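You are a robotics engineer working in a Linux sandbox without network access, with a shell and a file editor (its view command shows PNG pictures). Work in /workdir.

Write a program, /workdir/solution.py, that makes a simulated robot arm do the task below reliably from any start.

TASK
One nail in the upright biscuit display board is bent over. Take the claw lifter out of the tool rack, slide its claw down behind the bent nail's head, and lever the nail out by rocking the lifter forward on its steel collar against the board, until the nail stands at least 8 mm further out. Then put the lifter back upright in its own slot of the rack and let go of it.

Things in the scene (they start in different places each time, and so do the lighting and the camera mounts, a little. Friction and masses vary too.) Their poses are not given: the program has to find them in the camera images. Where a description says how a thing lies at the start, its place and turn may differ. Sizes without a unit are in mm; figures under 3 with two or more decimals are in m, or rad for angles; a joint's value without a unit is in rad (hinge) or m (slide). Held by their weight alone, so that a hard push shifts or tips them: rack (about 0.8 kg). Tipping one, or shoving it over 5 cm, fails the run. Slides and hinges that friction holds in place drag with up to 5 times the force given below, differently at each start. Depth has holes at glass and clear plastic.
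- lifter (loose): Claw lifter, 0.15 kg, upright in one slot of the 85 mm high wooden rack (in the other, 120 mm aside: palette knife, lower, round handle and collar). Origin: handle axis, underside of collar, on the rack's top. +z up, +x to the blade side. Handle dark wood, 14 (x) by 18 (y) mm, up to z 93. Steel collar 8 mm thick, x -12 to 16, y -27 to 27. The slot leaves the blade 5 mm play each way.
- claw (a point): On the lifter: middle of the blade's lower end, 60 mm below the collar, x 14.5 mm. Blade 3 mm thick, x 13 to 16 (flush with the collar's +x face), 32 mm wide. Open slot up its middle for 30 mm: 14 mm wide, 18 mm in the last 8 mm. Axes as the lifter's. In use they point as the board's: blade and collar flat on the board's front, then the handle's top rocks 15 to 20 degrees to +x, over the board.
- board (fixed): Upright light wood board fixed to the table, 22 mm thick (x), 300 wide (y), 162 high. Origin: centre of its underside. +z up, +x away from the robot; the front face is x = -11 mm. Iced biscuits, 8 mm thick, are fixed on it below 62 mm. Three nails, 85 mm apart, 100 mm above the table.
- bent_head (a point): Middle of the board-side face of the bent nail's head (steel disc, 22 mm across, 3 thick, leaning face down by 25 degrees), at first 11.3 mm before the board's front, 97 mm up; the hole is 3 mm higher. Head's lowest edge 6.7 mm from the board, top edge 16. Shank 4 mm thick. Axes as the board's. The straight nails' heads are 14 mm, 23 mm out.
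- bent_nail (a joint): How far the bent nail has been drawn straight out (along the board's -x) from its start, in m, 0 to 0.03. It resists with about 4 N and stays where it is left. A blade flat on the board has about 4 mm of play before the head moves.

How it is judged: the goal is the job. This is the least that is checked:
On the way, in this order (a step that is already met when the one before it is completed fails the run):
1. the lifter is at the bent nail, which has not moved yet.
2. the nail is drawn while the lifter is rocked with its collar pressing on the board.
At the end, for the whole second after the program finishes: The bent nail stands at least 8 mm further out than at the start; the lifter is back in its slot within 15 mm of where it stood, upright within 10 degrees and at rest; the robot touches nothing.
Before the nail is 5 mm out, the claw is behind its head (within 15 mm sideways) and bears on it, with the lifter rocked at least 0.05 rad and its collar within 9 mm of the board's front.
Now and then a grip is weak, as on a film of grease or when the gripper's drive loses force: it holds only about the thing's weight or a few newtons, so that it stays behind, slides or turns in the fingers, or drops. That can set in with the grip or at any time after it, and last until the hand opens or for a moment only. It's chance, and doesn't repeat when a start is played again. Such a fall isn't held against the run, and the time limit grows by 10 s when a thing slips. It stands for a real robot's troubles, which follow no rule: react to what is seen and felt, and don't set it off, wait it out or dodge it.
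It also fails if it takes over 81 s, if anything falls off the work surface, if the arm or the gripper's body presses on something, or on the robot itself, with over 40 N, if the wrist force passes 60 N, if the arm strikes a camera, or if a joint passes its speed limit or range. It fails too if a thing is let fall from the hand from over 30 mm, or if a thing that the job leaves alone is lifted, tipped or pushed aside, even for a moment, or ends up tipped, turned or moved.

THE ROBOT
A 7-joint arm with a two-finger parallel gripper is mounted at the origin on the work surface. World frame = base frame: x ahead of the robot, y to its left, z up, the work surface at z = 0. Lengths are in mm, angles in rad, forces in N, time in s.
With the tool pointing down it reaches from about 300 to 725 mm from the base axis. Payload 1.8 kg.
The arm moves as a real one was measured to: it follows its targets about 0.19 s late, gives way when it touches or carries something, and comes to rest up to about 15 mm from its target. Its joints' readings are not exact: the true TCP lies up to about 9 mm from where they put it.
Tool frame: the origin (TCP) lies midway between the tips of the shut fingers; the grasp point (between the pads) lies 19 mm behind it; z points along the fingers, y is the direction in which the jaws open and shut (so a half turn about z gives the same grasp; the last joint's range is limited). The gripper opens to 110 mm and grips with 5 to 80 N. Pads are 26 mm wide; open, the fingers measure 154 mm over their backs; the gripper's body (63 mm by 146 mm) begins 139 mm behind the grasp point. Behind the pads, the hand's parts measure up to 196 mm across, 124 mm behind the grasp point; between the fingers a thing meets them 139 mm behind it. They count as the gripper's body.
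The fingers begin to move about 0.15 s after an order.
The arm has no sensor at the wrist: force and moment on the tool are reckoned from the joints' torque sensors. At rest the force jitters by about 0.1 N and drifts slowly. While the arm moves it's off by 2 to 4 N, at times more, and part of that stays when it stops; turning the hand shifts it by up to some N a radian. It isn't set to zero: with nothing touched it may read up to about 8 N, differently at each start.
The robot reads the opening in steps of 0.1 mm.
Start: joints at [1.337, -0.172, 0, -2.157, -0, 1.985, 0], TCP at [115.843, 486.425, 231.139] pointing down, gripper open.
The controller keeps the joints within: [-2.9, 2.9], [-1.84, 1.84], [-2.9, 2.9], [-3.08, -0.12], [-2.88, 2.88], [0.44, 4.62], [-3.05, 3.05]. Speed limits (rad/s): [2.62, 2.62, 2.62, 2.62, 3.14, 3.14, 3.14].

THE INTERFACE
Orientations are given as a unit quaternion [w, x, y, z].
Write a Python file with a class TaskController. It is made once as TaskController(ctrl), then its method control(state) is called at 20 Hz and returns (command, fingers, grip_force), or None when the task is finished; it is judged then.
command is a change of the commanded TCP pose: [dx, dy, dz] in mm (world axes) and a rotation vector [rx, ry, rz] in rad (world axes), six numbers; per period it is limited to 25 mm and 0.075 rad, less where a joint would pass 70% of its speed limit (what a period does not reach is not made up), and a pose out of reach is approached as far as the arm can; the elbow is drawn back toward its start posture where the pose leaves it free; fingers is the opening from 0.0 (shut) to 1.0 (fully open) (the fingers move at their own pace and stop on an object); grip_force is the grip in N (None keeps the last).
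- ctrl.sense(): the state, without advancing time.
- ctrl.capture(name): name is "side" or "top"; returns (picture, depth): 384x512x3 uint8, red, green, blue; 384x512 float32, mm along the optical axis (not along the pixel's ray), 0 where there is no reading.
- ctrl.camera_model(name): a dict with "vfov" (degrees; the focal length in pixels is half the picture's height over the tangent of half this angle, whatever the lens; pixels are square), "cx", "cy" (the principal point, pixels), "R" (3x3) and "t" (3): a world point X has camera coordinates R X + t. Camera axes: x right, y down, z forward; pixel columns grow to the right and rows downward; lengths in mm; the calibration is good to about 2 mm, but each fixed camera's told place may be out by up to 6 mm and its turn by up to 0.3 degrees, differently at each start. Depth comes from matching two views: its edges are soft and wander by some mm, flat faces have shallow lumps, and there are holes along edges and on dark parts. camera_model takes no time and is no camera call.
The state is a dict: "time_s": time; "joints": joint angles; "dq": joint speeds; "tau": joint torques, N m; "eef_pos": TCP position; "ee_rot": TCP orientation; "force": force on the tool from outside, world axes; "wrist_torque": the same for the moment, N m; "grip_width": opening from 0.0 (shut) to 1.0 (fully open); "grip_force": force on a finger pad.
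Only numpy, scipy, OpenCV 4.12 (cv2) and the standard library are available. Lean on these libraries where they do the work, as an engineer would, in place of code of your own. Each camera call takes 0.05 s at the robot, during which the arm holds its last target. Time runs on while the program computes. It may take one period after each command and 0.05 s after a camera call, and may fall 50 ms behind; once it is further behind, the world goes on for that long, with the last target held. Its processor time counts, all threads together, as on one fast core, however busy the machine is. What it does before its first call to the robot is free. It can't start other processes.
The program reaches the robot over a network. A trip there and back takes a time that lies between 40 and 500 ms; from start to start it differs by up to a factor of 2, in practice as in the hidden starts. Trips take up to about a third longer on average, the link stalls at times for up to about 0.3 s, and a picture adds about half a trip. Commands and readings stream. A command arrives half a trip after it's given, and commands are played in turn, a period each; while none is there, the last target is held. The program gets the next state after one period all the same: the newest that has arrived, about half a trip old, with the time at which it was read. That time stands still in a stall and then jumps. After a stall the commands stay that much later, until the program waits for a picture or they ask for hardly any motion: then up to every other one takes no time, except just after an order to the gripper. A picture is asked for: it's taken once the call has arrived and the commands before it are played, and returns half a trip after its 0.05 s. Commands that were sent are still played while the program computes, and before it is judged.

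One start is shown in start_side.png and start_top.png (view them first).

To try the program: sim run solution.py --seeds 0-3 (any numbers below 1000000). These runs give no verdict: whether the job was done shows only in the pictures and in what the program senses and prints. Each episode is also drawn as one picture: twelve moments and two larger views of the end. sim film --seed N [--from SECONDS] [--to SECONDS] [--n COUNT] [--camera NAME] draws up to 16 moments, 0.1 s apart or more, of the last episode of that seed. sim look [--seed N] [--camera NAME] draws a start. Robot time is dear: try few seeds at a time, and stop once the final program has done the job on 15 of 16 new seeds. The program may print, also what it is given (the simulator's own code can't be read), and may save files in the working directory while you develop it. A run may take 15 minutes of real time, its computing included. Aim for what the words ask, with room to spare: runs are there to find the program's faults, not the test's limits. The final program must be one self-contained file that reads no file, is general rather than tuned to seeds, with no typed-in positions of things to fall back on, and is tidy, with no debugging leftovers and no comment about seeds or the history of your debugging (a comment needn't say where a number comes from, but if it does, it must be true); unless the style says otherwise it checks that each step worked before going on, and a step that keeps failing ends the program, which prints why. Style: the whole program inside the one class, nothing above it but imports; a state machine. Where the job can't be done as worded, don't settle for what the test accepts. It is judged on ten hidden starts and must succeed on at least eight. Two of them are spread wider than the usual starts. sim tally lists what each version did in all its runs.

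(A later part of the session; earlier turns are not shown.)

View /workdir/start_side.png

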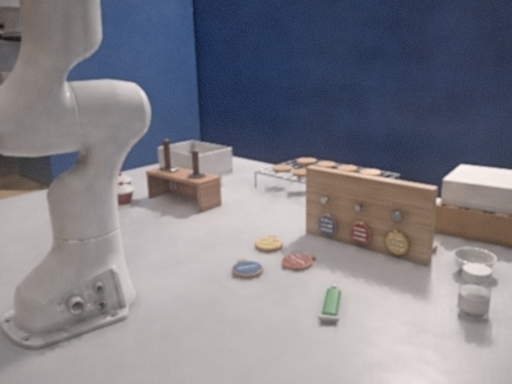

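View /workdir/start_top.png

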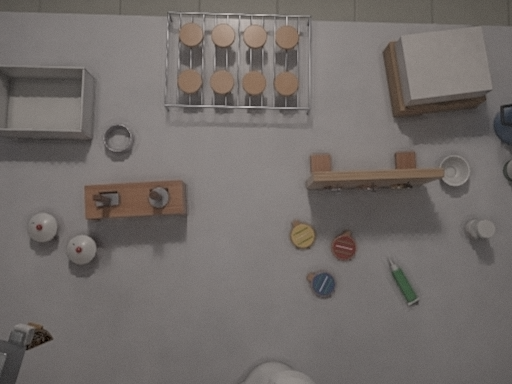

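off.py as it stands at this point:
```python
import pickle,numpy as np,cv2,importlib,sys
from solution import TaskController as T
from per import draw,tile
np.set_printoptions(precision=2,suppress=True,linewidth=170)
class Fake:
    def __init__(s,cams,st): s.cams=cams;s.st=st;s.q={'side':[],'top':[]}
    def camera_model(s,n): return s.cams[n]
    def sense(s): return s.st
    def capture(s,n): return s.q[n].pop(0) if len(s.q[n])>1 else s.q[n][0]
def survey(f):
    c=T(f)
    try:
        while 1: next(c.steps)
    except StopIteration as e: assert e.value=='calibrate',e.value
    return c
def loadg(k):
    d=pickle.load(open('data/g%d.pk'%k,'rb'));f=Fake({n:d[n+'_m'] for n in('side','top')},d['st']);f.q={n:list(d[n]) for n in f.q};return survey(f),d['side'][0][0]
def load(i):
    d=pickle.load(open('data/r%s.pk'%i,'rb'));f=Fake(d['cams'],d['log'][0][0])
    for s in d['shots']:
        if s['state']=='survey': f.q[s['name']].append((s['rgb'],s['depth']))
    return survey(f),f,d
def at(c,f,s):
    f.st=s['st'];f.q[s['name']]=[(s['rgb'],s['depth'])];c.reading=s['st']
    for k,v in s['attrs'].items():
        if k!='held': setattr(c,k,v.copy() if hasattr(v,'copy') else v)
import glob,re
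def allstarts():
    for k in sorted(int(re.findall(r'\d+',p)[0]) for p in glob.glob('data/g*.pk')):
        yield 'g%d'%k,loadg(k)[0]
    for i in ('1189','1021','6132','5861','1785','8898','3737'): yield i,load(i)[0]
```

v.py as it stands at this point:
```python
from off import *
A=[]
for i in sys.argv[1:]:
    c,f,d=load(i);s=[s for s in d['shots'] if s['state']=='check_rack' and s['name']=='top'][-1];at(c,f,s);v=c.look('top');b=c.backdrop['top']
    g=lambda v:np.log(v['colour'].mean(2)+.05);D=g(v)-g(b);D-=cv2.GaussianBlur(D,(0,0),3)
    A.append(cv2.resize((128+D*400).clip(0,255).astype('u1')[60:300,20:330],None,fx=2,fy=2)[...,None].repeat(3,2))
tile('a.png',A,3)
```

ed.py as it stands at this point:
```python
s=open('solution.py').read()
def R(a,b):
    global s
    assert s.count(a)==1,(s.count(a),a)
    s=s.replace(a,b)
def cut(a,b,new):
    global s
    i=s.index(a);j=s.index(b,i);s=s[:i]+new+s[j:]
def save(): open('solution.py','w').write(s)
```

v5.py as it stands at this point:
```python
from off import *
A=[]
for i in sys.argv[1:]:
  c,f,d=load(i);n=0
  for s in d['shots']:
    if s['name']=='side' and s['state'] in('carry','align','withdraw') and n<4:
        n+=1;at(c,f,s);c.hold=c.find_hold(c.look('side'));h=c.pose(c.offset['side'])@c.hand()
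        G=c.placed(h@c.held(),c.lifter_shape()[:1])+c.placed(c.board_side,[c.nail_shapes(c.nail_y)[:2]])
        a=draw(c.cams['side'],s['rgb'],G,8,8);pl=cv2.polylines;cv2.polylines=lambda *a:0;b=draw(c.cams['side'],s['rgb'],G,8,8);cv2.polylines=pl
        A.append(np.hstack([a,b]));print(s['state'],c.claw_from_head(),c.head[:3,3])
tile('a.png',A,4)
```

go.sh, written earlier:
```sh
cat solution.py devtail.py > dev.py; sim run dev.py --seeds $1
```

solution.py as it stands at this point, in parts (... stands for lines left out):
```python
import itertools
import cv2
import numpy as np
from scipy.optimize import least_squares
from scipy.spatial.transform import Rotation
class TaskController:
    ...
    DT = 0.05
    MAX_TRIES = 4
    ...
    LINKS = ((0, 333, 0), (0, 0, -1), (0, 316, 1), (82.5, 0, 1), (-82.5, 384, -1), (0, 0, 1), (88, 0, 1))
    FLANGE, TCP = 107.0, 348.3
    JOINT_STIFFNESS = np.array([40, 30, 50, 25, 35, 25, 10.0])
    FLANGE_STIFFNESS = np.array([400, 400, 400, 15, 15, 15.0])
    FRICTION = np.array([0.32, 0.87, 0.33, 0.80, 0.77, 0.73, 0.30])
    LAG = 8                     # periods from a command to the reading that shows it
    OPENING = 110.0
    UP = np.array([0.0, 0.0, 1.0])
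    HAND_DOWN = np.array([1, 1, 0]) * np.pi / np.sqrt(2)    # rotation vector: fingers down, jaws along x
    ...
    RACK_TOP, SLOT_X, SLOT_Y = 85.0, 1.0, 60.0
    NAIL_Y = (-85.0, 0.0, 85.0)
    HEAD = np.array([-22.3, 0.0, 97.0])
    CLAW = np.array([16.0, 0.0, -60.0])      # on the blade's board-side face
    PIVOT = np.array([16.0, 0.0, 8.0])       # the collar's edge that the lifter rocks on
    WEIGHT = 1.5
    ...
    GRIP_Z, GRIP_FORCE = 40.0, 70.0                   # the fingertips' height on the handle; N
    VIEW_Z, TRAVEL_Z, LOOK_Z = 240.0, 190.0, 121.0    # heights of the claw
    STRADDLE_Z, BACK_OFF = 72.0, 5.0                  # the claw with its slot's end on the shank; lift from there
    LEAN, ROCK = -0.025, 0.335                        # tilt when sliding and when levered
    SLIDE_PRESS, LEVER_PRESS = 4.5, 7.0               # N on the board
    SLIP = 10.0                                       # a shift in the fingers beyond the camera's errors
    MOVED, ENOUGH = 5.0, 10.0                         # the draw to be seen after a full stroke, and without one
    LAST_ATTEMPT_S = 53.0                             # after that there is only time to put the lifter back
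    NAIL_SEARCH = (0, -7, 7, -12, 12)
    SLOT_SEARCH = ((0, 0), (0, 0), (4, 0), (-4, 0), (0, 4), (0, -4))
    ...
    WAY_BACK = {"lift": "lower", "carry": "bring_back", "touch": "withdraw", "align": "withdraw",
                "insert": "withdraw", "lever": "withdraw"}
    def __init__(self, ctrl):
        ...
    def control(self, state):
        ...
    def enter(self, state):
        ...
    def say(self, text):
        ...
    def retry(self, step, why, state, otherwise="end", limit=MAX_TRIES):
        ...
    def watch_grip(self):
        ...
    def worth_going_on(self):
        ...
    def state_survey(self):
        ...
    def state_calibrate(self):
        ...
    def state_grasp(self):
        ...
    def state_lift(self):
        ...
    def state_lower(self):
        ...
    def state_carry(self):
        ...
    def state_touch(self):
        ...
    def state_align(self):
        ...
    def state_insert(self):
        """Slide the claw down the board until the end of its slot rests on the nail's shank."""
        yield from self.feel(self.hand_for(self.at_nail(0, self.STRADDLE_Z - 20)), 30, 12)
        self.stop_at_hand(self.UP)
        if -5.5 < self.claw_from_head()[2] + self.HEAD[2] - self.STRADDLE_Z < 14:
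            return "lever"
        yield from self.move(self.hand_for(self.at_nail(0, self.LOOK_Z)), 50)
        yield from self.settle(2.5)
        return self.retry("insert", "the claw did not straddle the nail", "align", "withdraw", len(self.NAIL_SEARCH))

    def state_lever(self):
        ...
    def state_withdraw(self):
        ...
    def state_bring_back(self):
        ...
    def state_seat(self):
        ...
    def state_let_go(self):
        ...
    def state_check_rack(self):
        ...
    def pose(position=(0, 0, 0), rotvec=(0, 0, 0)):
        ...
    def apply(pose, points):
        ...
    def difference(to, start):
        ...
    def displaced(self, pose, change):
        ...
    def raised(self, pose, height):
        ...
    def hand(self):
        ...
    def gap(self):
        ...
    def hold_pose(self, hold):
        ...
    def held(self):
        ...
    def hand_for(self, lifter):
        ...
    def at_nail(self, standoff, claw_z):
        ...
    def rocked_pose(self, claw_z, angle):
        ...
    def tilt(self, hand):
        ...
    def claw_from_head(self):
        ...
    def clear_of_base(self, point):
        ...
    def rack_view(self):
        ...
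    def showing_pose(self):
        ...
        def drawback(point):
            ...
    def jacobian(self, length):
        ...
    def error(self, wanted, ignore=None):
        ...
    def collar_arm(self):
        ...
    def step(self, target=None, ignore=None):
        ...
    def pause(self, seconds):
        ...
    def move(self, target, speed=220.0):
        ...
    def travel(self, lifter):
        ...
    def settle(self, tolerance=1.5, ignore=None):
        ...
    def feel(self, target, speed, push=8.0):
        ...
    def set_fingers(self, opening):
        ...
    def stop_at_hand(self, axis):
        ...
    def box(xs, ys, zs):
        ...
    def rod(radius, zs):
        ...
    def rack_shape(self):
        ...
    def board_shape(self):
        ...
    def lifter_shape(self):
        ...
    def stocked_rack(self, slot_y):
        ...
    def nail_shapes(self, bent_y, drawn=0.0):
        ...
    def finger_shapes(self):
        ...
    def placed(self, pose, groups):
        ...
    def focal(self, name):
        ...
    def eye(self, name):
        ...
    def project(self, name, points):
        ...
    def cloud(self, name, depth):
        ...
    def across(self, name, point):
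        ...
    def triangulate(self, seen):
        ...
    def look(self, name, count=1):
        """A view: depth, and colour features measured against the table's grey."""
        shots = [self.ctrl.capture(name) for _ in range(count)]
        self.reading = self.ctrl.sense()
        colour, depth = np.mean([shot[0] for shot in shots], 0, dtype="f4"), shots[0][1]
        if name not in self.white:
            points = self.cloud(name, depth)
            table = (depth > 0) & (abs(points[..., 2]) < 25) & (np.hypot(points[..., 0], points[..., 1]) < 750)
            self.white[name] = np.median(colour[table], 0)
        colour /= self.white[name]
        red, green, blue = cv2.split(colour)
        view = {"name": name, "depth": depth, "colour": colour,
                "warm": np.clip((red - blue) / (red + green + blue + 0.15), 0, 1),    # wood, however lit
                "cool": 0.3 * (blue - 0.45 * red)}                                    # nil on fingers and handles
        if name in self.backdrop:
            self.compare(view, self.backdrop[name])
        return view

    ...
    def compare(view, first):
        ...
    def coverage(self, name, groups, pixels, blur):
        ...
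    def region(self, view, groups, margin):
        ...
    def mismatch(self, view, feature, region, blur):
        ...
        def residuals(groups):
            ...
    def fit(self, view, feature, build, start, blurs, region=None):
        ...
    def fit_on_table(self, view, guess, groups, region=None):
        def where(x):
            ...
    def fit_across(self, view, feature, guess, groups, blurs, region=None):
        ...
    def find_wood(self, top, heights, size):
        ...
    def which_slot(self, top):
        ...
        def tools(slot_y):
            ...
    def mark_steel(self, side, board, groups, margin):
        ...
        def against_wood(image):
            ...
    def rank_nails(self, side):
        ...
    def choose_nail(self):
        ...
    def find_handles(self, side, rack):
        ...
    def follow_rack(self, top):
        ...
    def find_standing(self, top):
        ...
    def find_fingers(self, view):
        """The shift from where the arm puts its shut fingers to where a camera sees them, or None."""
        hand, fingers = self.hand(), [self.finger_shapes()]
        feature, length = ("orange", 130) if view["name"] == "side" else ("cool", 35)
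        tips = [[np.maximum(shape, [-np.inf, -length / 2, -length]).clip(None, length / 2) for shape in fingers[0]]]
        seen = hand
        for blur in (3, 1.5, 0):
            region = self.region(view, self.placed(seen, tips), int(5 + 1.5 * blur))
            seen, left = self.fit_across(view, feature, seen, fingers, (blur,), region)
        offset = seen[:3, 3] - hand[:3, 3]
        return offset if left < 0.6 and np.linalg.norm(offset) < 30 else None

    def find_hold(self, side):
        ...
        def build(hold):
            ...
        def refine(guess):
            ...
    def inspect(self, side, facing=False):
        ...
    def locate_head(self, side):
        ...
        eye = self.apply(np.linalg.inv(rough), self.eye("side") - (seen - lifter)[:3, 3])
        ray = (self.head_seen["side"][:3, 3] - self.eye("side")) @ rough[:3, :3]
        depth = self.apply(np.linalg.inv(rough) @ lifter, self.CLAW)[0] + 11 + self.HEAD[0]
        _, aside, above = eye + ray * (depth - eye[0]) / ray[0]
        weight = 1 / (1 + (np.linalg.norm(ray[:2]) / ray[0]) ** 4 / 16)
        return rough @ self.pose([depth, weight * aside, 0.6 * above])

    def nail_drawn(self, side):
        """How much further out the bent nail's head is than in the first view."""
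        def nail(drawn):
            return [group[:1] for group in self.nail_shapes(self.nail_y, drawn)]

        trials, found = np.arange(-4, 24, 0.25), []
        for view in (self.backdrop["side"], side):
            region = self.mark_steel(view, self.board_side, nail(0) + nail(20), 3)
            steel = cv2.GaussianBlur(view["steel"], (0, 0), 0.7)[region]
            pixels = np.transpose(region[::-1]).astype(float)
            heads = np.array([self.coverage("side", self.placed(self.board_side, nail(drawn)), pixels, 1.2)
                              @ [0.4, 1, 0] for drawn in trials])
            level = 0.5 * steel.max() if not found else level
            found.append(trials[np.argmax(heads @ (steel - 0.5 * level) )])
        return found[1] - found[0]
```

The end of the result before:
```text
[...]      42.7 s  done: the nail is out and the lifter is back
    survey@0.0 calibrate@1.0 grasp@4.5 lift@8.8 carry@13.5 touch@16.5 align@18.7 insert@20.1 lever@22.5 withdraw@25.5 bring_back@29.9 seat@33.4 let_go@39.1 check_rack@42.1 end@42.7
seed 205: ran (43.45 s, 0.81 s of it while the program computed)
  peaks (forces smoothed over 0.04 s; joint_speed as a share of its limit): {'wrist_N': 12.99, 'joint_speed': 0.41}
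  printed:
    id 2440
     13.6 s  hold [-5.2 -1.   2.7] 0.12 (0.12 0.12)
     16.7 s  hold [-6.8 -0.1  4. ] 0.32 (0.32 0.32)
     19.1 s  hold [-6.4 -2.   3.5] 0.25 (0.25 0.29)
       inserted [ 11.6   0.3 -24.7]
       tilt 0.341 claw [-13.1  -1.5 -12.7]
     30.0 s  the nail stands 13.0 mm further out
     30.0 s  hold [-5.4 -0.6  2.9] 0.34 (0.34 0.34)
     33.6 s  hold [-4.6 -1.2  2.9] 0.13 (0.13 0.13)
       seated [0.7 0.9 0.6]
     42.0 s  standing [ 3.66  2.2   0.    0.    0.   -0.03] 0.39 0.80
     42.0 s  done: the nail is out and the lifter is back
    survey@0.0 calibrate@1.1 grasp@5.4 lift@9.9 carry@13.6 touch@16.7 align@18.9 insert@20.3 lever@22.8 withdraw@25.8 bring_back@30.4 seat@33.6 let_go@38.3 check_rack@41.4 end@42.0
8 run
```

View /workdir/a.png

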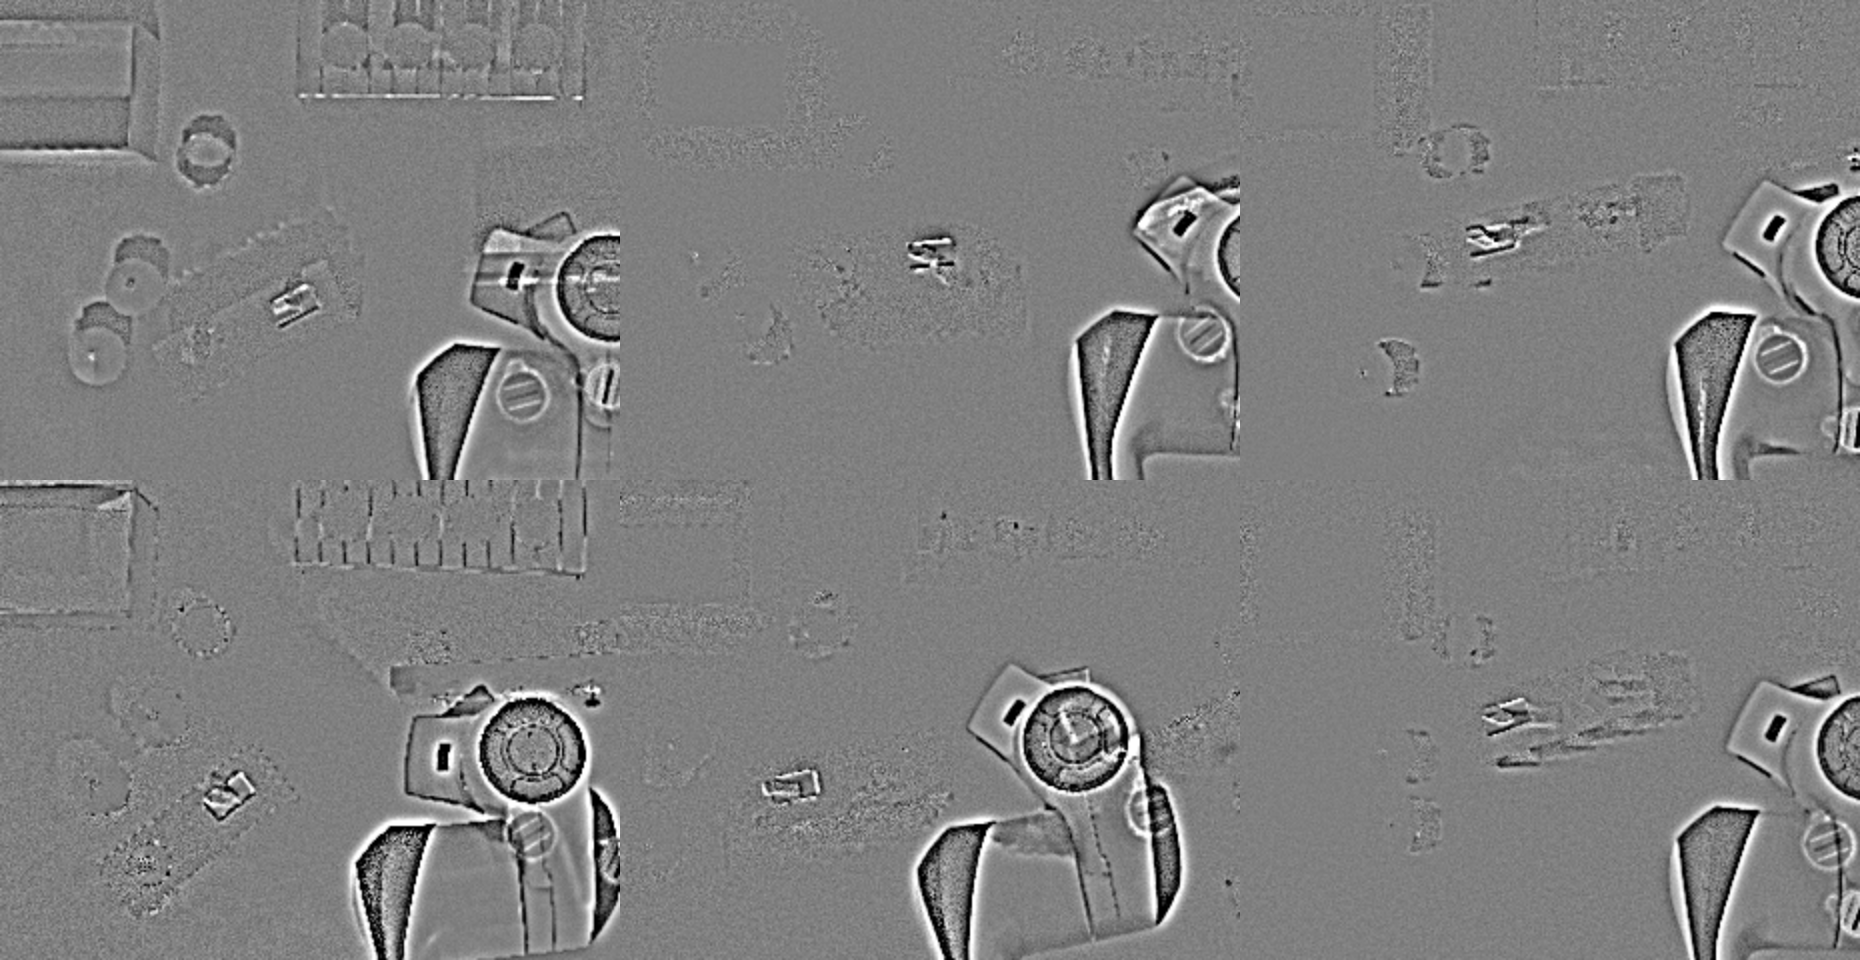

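```bash
cd /workdir; sed -i 's/if -5.5 < self.claw/if -8 < self.claw/' solution.py
cat >> devtail.py <<'E'
    GAUGE = False
    def gauge(s):
        yield from s.move(s.hand_for(s.at_nail(50,133))); yield from s.move(s.hand_for(s.at_nail(50,70))); yield from s.settle()
        yield from s.feel(s.hand_for(s.at_nail(-20,70)),20)
        x=s.apply(np.linalg.inv(s.head)@s.hand()@s.held(),[16,0,-23])[0]; s.stop_at_hand(s.head[:3,0])
        yield from s.move(s.hand_for(s.at_nail(50,70))); yield from s.move(s.hand_for(s.at_nail(50,133))); yield from s.move(s.hand_for(s.at_nail(14,133)))
        return x
    def state_touch(s):
        if s.GAUGE: s._h=s.head.copy(); s._x0=yield from s.gauge()
        return (yield from super().state_touch())
    def state_bring_back(s):
        if s.GAUGE:
            s.head=s._h; x=yield from s.gauge(); print('   GAUGE drawn by touch %.1f'%(s._x0-x))
        return (yield from super().state_bring_back())
E
sed -i 's/GAUGE = False/GAUGE = True/' devtail.py; sh go.sh 11,131,201 | grep "seed\|GAUGE\|stands\|done\|stopp"; sed -i 's/GAUGE = True/GAUGE = False/' devtail.py
cat > v.py <<'E'
from off import *
A=[]
for i in ('5861','8134','2980'):
    c,f,d=load(i);s=[s for s in d['shots'] if s['state']=='withdraw' and s['name']=='side'][0];s0=[s for s in d['shots'] if s['name']=='side'][0]
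    for im,dr in((s0,0),(s,13)):
        G=c.placed(c.board_side,[g[:1] for g in c.nail_shapes(c.nail_y,dr)]);A.append(draw(c.cams['side'],im['rgb'],G,10,14))
    at(c,f,s);v=c.look('side');c.nail_drawn(v);pl=cv2.polylines;cv2.polylines=lambda *a:0;A.append(draw(c.cams['side'],v['steel'].clip(0,.15),G,10,14));cv2.polylines=pl
s=[s for s in d['shots'] if s['state']=='calibrate' and s['name']=='top'][0];at(c,f,s);A.append(draw(c.cams['top'],s['rgb'],c.placed(c.hand(),[c.finger_shapes()]),5,14))
tile('a.png',A,3)
E
OMP_NUM_THREADS=1 python3 v.py
```

View /workdir/a.png

```text
seed 11: ran (53.03 s, 0.87 s of it while the program computed)
     35.0 s  the nail stands 7.5 mm further out
       GAUGE drawn by touch 13.2
     51.6 s  done: the nail is out and the lifter is back
seed 131: ran (54.88 s, 0.81 s of it while the program computed)
     35.6 s  the nail stands 6.0 mm further out
       GAUGE drawn by touch 13.3
     53.5 s  done: the nail is out and the lifter is back
seed 201: ran (57.07 s, 0.82 s of it while the program computed)
     39.0 s  the nail stands 10.2 mm further out
       GAUGE drawn by touch 12.8
     55.6 s  done: the nail is out and the lifter is back
seed 11 drawn, picture: /workdir/pics/film_79_11.png
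seed 131 drawn, picture: /workdir/pics/film_79_131.png
seed 201 drawn, picture: /workdir/pics/film_79_201.png
```

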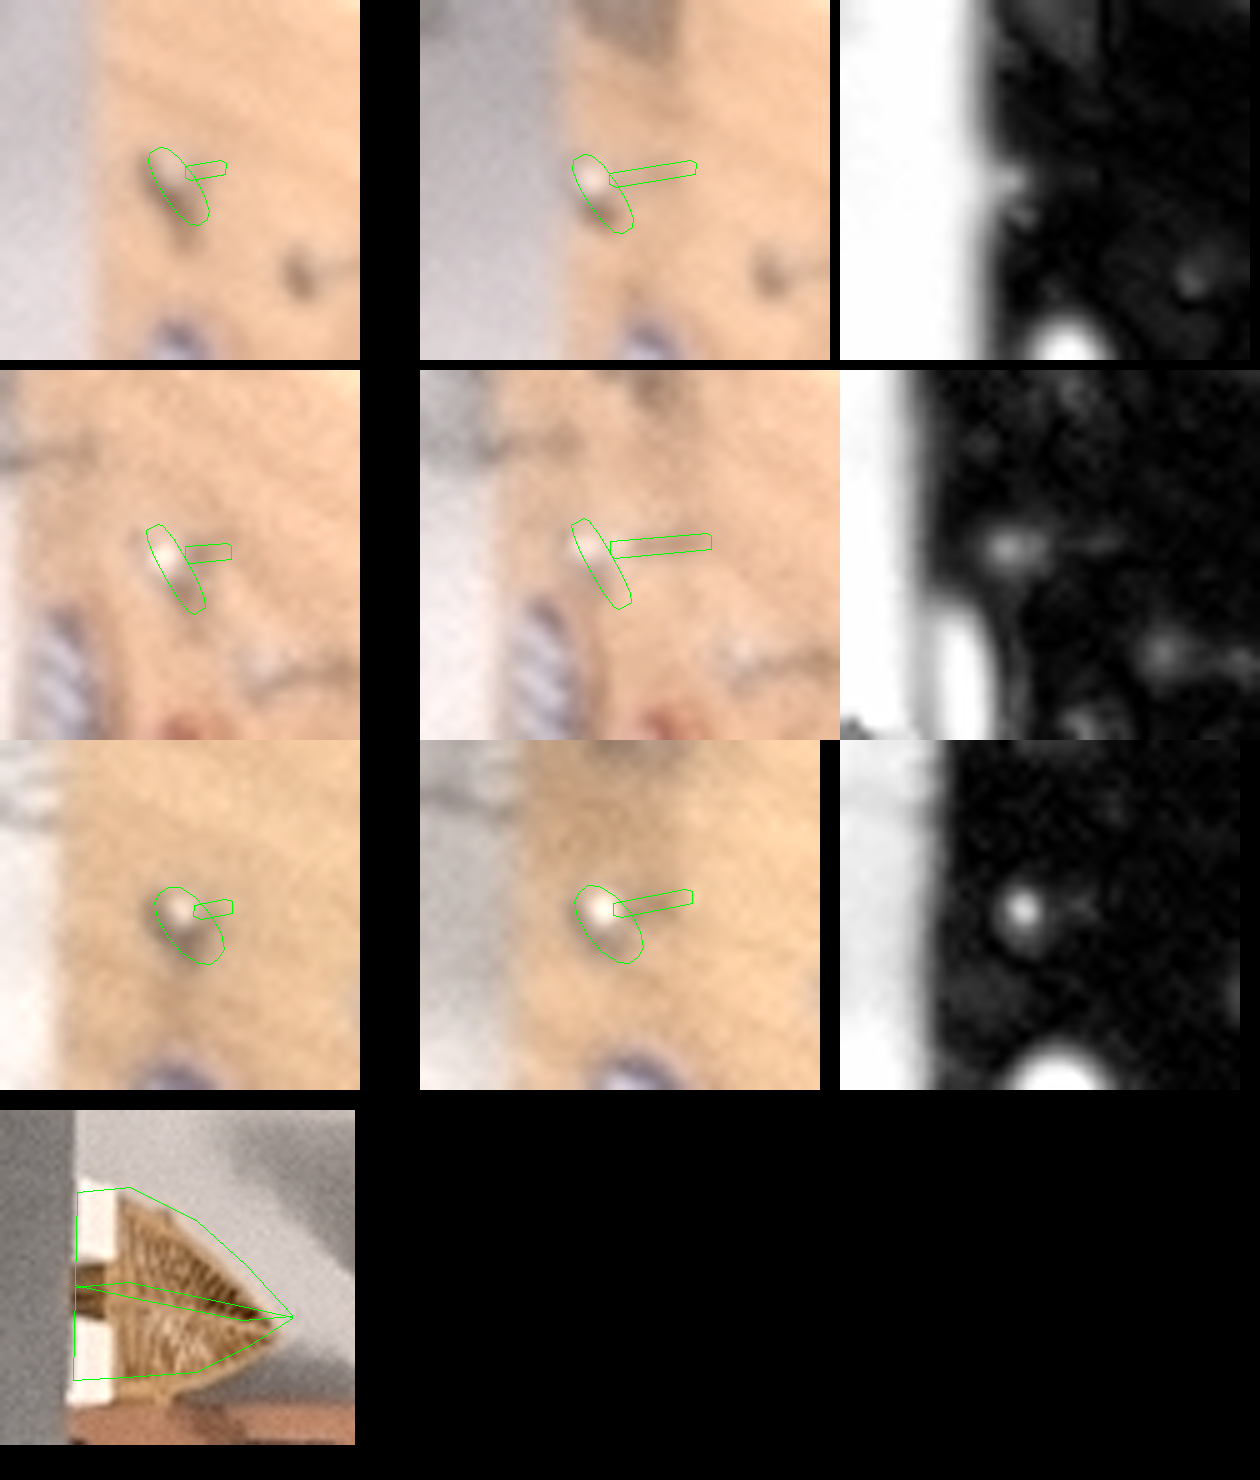

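```bash
cd /workdir; python3 - <<'E'
from ed import *
import ed
ed.s=ed.s[:ed.s.index("    def nail_drawn")]+'''    def nail_drawn(self, side):
        """How much further out the bent nail's head is than in the first view."""
        def head(drawn):
            return [self.nail_shapes(self.nail_y, drawn)[1][:1]]

        trials, found = np.arange(-4, 22, 0.25), []
        for view in (self.backdrop["side"], side):
            region = self.mark_steel(view, self.board_side, head(0) + head(10) + head(20), 3)
            steel, pixels = view["steel"][region], np.transpose(region[::-1]).astype(float)
            shares = np.array([self.coverage("side", self.placed(self.board_side, head(drawn)), pixels, 1.2)[:, 0]
                               for drawn in trials])
            found.append(trials[np.argmax(shares @ steel / (np.linalg.norm(shares, axis=1) + 0.1))])
        return found[1] - found[0]
'''
save()
E
cat > v.py <<'E'
from off import *
import glob
for p in sorted(glob.glob('data/r*.pk')):
    i=p[6:10];c,f,d=load(i);ny=c.nail_y;S=d['shots'];o=[]
    for st in ('carry','withdraw'):
        for s in [s for s in S if s['state']==st and s['name']=='side'][:1]:
            at(c,f,s);c.nail_y=ny;o.append(float(c.nail_drawn(c.look('side'))))
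    s=[s for s in S if s['state']=='calibrate' and s['name']=='top'][0];at(c,f,s);v=c.look('top');a=c.find_fingers(v);v['cool']=v['warm'].clip(0,.15);b=c.find_fingers(v)
    print(i,o,a,b,(b-a) if a is not None and b is not None else '')
E
OMP_NUM_THREADS=1 python3 v.py
cat >> devtail.py <<'E'
    FAULT = ''
    _on = False; _done = False; _n = 0
    def _fault(s, st):
        st=dict(st)
        if s.FAULT=='stay' and s._on and st['grip_width']*110>6: st['grip_force']=70.
        r=s._control(st)
        if r is None or not s.FAULT: return r
        c,f,g=r; kind,where,n=(s.FAULT.split(':')+['lift','0'])[:3]
        if not s._done and s.state==where:
            s._n+=1
            if s._n>int(n): s._on=s._done=True; s._k=0; print('   FAULT',st['time_s'])
        if s._on:
            s._k+=1
            if f>0: s._on=False
            elif kind=='stay': f=.145 if s._k<24 else 0
            elif kind=='slide': f=.135 if s._k<=1 else 0
            elif kind=='weak': g=5.
        return c,f,g
    _control=control
    control=_fault
E
cat > fault.sh <<'E'
cat solution.py devtail.py | sed "s/FAULT = ''/FAULT = '$2'/" > fault_$1.py; sim run fault_$1.py --seeds $1 | grep -v "drawn,\| rack \[" > f_$1.txt
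E
sh fault.sh 300 stay; sh fault.sh 301 slide:carry:20; sh fault.sh 302 weak:insert:10; sh fault.sh 303 slide:bring_back:30; cat f_30?.txt
```

```text
0728 [0.25, 13.25] [-7.24 -0.98 -0.84] [-7.37 -2.09 -1.12] [-0.13 -1.11 -0.29]
0890 [-0.25, 11.75] [-7.65 -0.24 -1.44] [-7.67  0.81 -1.24] [-0.02  1.05  0.2 ]
1013 [0.0, 12.25] [-10.28  -1.95  -1.58] [-10.35  -1.43  -1.53] [-0.07  0.52  0.05]
1021 [0.5, 12.0] [0.01 1.56 0.39] [0.04 2.46 0.62] [0.03 0.9  0.23]
1189 [-0.5, 11.75] [-6.48 -2.23 -1.23] [-6.44 -3.31 -1.44] [ 0.05 -1.08 -0.22]
1552 [-0.5, 10.75] [-10.85  -1.22  -1.3 ] [-10.54  -1.75  -1.36] [ 0.31 -0.53 -0.05]
1785 [0.0, 14.0] [-6.51  2.48 -0.18] [-6.56  2.25 -0.24] [-0.04 -0.23 -0.06]
2440 [0.0, 13.0] [-7.41  3.07 -0.37] [-7.43  3.64 -0.26] [-0.02  0.58  0.12]
2980 [-0.5, 10.25] None [-10.24   1.27  -1.26] 
3186 [2.0, 13.25] [-4.04 -5.13 -1.42] [-4.01 -4.5  -1.28] [0.03 0.63 0.14]
3540 [0.5, 12.0] [-1.2   1.11 -0.01] [-1.06  2.17  0.15] [0.14 1.05 0.16]
3654 [0.75, 12.25] [-10.68   6.87   0.81] [-10.65   6.93   0.82] [0.03 0.06 0.01]
3737 [0.0, 9.75] [-10.7    4.47   0.05] [-10.66   4.61   0.09] [0.04 0.14 0.04]
3826 [0.0, 13.0] [-7.56 -0.46 -1.38] [-6.99  0.41 -1.17] [0.57 0.87 0.21]
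4189 [-3.5, 14.0] [-1.89  0.64 -0.06] [-1.78  1.69  0.2 ] [0.11 1.05 0.27]
4222 [0.5, 10.5] [-12.46  -3.92  -2.14] [-12.27  -3.42  -1.98] [0.19 0.5  0.16]
5184 [0.0, 11.0] [-11.87   0.12  -2.77] [-11.35   0.18  -2.64] [0.52 0.06 0.13]
5477 [0.75, 10.75] [-12.85   9.8   -1.69] [-12.69   9.74  -1.67] [ 0.16 -0.05  0.02]
5861 [0.0, 9.0] [-15.62  -1.62  -2.15] [-14.82  -1.05  -1.93] [0.8  0.57 0.21]
5922 [0.5, 15.5] [-6.23 -3.21 -1.52] [-6.2  -2.39 -1.34] [0.03 0.82 0.18]
6132 [0.0, 13.25] [-5.95 -1.58 -1.02] [-5.9  -0.43 -0.72] [0.05 1.15 0.3 ]
6607 [-0.5, 13.0] [-8.66  0.56 -0.73] [-8.64  1.81 -0.45] [0.02 1.25 0.28]
6948 [-2.0, 15.75] [-5.26  5.28 -0.55] [-4.88  6.17 -0.43] [0.38 0.89 0.12]
8134 [-0.25, 5.0] [-12.88  -1.59  -1.91] [-12.89  -2.14  -2.05] [-0.01 -0.55 -0.14]
8898 [0.0, 12.25] [-2.92  1.78  0.2 ] [-3.27  3.47  0.49] [-0.35  1.7   0.29]
seed 300: ran (47.23 s, 0.64 s of it while the program computed)
  peaks (forces smoothed over 0.04 s; joint_speed as a share of its limit): {'wrist_N': 15.43, 'joint_speed': 0.3}
  printed:
    id 3525
      4.6 s  cannot see the fingers in the top camera
       FAULT 11.3333
     12.8 s  the lifter has left the fingers
       seated [ 1.8  3.3 86.8]
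     15.9 s  standing [-2.23 -0.84  0.    0.    0.   -0.1 ] 0.16 0.78
     24.3 s  hold [-15.9 -10.2   2.6] 0.13 (0.13 0.14)
     24.3 s  the lifter has slipped 17 mm in the fingers
     24.3 s  the lifter did not come up cleanly
     27.4 s  the blade did not go into its slot
     29.9 s  hold [-15.5 -10.    2.4] 0.13 (0.13 0.14)
     33.3 s  the blade did not go into its slot
     35.6 s  the blade did not go into its slot
     38.0 s  the blade did not go into its slot
     40.2 s  hold [-15.8 -10.7   2.4] 0.13 (0.13 0.13)
     43.3 s  the blade did not go into its slot
     45.7 s  the blade did not go into its slot
     45.7 s  stopped: the blade did not go into its slot
    survey@0.0 calibrate@1.0 calibrate@4.6 grasp@6.8 lift@11.3 let_go@12.8 check_rack@15.4 grasp@15.9 lift@20.9 seat@24.3 bring_back@27.4 seat@29.9 seat@33.3 seat@35.6 bring_back@38.0 seat@40.2 seat@43.3 end@45.7
1 run
seed 301: ran (63.73 s, 0.95 s of it while the program computed)
  peaks (forces smoothed over 0.04 s; joint_speed as a share of its limit): {'wrist_N': 10.44, 'joint_speed': 0.29}
  printed:
    id 4784
     13.3 s  hold [ 0.4 -0.3  2.1] 0.31 (0.31 0.29)
       FAULT 14.4167
     14.7 s  the grip has lost its force
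     17.2 s  hold [-0.8 -0.6  2. ] 0.31 (0.31 0.25)
       seated [ 1.9 -0.4  0.6]
     25.6 s  standing [ 3.62  2.05  0.    0.    0.   -0.01] 0.11 0.88
     33.9 s  hold [-2.1 -1.2  2.4] 0.32 (0.32 0.31)
     37.1 s  hold [-1.5  2.2  0. ] 0.22 (0.22 0.21)
     39.4 s  hold [-2.6  2.   2. ] 0.22 (0.22 0.21)
       inserted [ 12.   -1.  -27.7]
       tilt 0.333 claw [ -8.   -0.1 -16.6]
     50.4 s  the nail stands 7.8 mm further out
     50.4 s  hold [-1.7  2.5  0.5] 0.24 (0.24 0.23)
     54.3 s  hold [-2.8 -1.   1.4] 0.24 (0.24 0.23)
       seated [ 1.9 -0.5  0.4]
     62.3 s  standing [ 3.36  2.82  0.    0.    0.   -0.01] 0.11 0.90
     62.3 s  done: the nail is out and the lifter is back
    survey@0.0 calibrate@1.1 grasp@5.1 lift@9.9 carry@13.3 bring_back@14.7 seat@17.2 let_go@22.0 check_rack@24.9 grasp@25.6 lift@30.4 carry@33.9 touch@37.1 align@39.2 insert@40.6 lever@43.1 withdraw@46.3 bring_back@50.7 seat@54.3 let_go@58.9 check_rack@61.8 end@62.3
1 run
seed 302: ran (79.45 s, 1.27 s of it while the program computed)
  peaks (forces smoothed over 0.04 s; joint_speed as a share of its limit): {'wrist_N': 12.99, 'joint_speed': 0.35}
  printed:
    id 8106
     14.1 s  hold [ 4.3 -1.7  1.9] 0.12 (0.12 0.12)
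     17.4 s  hold [ 3.8 -2.7  0.7] 0.24 (0.24 0.22)
     19.6 s  hold [2.4 0.2 1.8] 0.24 (0.24 0.22)
       FAULT 20.5083
     20.7 s  the grip has lost its force
       tilt -0.031 claw [11.7 -0.1 16.6]
     23.4 s  the nail stands 0.5 mm further out
     23.4 s  hold [ 3.7 -2.   1.7] 0.27 (0.27 0.27)
     28.1 s  hold [ 3.6 -1.5  1.5] 0.10 (0.10 0.10)
       seated [ 0.9  0.5 -0.5]
     38.1 s  standing [-1.08  5.24  0.    0.    0.   -0.01] 0.24 0.76
     47.5 s  hold [-5.1 -0.6  0.7] 0.10 (0.10 0.11)
     50.3 s  hold [-2.9 -0.4 -0.3] 0.25 (0.25 0.24)
     53.0 s  hold [-3.3  0.2 -0.2] 0.26 (0.26 0.25)
       inserted [ 12.   -1.3 -26.3]
       tilt 0.333 claw [-10.3   0.2 -15.8]
     63.8 s  the nail stands 8.5 mm further out
     63.8 s  hold [-3.3 -1.5  0.3] 0.27 (0.27 0.28)
     68.5 s  hold [-4.4 -1.   0.8] 0.11 (0.11 0.11)
       seated [ 1.5 -0.3  0.2]
     78.0 s  standing [-0.65  4.84  0.    0.    0.   -0.01] 0.20 0.82
     78.0 s  done: the nail is out and the lifter is back
    survey@0.0 calibrate@1.3 grasp@5.8 lift@9.9 carry@14.1 touch@17.4 align@19.4 insert@20.0 withdraw@20.7 bring_back@23.8 seat@28.1 let_go@34.3 check_rack@37.4 grasp@38.1 lift@43.2 carry@47.5 touch@50.3 align@52.7 insert@54.2 lever@56.7 withdraw@59.7 bring_back@64.2 seat@68.5 let_go@74.4 check_rack@77.3 end@78.0
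1 run
seed 303: ran (43.75 s, 0.78 s of it while the program computed)
  peaks (forces smoothed over 0.04 s; joint_speed as a share of its limit): {'wrist_N': 13.07, 'joint_speed': 0.37}
  printed:
    id 8176
     13.6 s  hold [ 1.4 -4.8  1.3] 0.19 (0.19 0.19)
     16.4 s  hold [2.4 0.6 1.9] 0.18 (0.18 0.18)
     19.2 s  hold [ 2.1 -1.3  1.3] 0.20 (0.20 0.19)
       inserted [ 11.7  -0.2 -24.4]
       tilt 0.333 claw [-10.9  -1.4 -12. ]
     29.6 s  the nail stands 11.2 mm further out
     29.6 s  hold [ 1.8 -1.9  1.1] 0.23 (0.23 0.22)
       FAULT 31.55
     31.9 s  the grip has lost its force
     33.4 s  hold [ 1.6 -4.   2.2] 0.23 (0.23 0.23)
       seated [ 0.8 -0.5 -0.3]
     42.3 s  standing [2.58 3.33 0.   0.   0.   0.02] 0.19 0.71
     42.3 s  done: the nail is out and the lifter is back
    survey@0.0 calibrate@1.4 grasp@5.8 lift@10.0 carry@13.6 touch@16.4 align@18.8 insert@20.0 lever@22.4 withdraw@25.4 bring_back@30.1 seat@33.4 let_go@38.6 check_rack@41.7 end@42.3
1 run
```

```bash
cd /workdir; sim film --seed 300 --from 11 --to 30 --n 12; python3 - <<'E'
from ed import *
R('else ("cool", 35)','else ("warm", 35)')
R('"warm": np.clip((red - blue) / (red + green + blue + 0.15), 0, 1),','"warm": np.clip((red - blue) / (red + green + blue + 0.15), 0, 1),')
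save()
E
cat > v5.py <<'E'
from off import *
c,f,d=load('3525');A=[];S=d['shots']
G=c.placed(c.rack,c.stocked_rack(c.slot_y)[1:3]);A.append(draw(c.cams['top'],S[0]['rgb'],G,6))
for s in S:
    at(c,f,s)
    if s['state']=='check_rack':A.append(draw(c.cams['top'],s['rgb'],G,6))
    if s['state']=='calibrate' and s['name']=='top':
        v=c.look('top');o=c.find_fingers(v);A.append(draw(c.cams['top'],s['rgb'],c.placed(c.pose(o)@c.hand(),[c.finger_shapes()]),6));print(o)
    if s['state']=='lift':
        c.hold=c.find_hold(c.look('side'));h=c.pose(c.offset['side'])@c.hand();A.append(draw(c.cams['side'],s['rgb'],c.placed(h,[c.finger_shapes()])+c.placed(h@c.held(),c.lifter_shape()),5));print(c.offset,c.slot[:3,3],c.slot_seen['top'][:3,3],c.slot_seen['side'][:3,3])
A.append(draw(c.cams['side'],S[3]['rgb'],c.placed(c.slot_seen['side']@np.linalg.inv(c.in_rack),c.stocked_rack(c.slot_y)[2:]),6))
tile('a.png',A,3)
E
OMP_NUM_THREADS=1 python3 v5.py
sed -i 's/GAUGE = False/GAUGE = True/' devtail.py; sh go.sh 14,301,302 | grep "seed\|GAUGE\|stands\|done\|stopp\|tilt\|inser"; sed -i 's/GAUGE = True/GAUGE = False/' devtail.py
```

View /workdir/a.png

```text
picture: /workdir/pics/part_1_300.png
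seed 14: ran (57.49 s, 0.74 s of it while the program computed)
       inserted [ 12.1  -2.2 -26. ]
       tilt 0.333 claw [ -9.3   0.3 -13.9]
     37.0 s  the nail stands 11.0 mm further out
       GAUGE drawn by touch 8.0
     56.1 s  done: the nail is out and the lifter is back
    survey@0.0 calibrate@1.2 grasp@5.2 lift@9.8 carry@13.7 touch@17.3 align@24.9 insert@27.4 lever@29.9 withdraw@32.9 bring_back@37.4 seat@46.8 let_go@52.5 check_rack@55.5 end@56.1
seed 301: ran (54.62 s, 0.82 s of it while the program computed)
       inserted [ 12.1  -1.2 -28.4]
       tilt 0.333 claw [ -7.8   0.3 -17.8]
     36.7 s  the nail stands 8.0 mm further out
       GAUGE drawn by touch 13.4
     53.2 s  done: the nail is out and the lifter is back
    survey@0.0 calibrate@1.1 grasp@5.1 lift@10.0 carry@13.4 touch@16.7 align@25.7 insert@26.7 lever@29.2 withdraw@32.3 bring_back@37.1 seat@45.2 let_go@49.8 check_rack@52.7 end@53.2
seed 302: ran (57.11 s, 0.78 s of it while the program computed)
       inserted [ 12.1  -0.2 -26.8]
       tilt 0.341 claw [-10.4  -0.6 -14.5]
     36.0 s  the nail stands 9.8 mm further out
       GAUGE drawn by touch 7.8
     55.7 s  done: the nail is out and the lifter is back
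    survey@0.0 calibrate@1.3 grasp@5.9 lift@9.9 carry@14.1 touch@17.4 align@25.2 insert@26.0 lever@28.5 withdraw@31.5 bring_back@36.4 seat@46.3 let_go@52.2 check_rack@55.1 end@55.7
seed 14 drawn, picture: /workdir/pics/film_86_14.png
seed 301 drawn, picture: /workdir/pics/film_86_301.png
seed 302 drawn, picture: /workdir/pics/film_86_302.png
/workdir/per.py:40: RuntimeWarning: invalid value encountered in cast
  uv=np.vstack([project(m,p) for g in G for p in g]);lo=np.maximum(uv.min(0).astype(int)-pad,0);hi=uv.max(0).astype(int)+pad
Traceback (most recent call last):
  File "/workdir/v5.py", line 8, in <module>
    v=c.look('top');o=c.find_fingers(v);A.append(draw(c.cams['top'],s['rgb'],c.placed(c.pose(o)@c.hand(),[c.finger_shapes()]),6));print(o)
                                                 ~~~~^^^^^^^^^^^^^^^^^^^^^^^^^^^^^^^^^^^^^^^^^^^^^^^^^^^^^^^^^^^^^^^^^^^^^^^^^^^
  File "/workdir/per.py", line 41, in draw
    c=im[lo[1]:hi[1],lo[0]:hi[0]].astype('f4');c=(c*255/np.percentile(c,99)).clip(0,255).astype('u1')
                                                        ~~~~~~~~~~~~~^^^^^^
IndexError: index -1 is out of bounds for axis 0 with size 0
```

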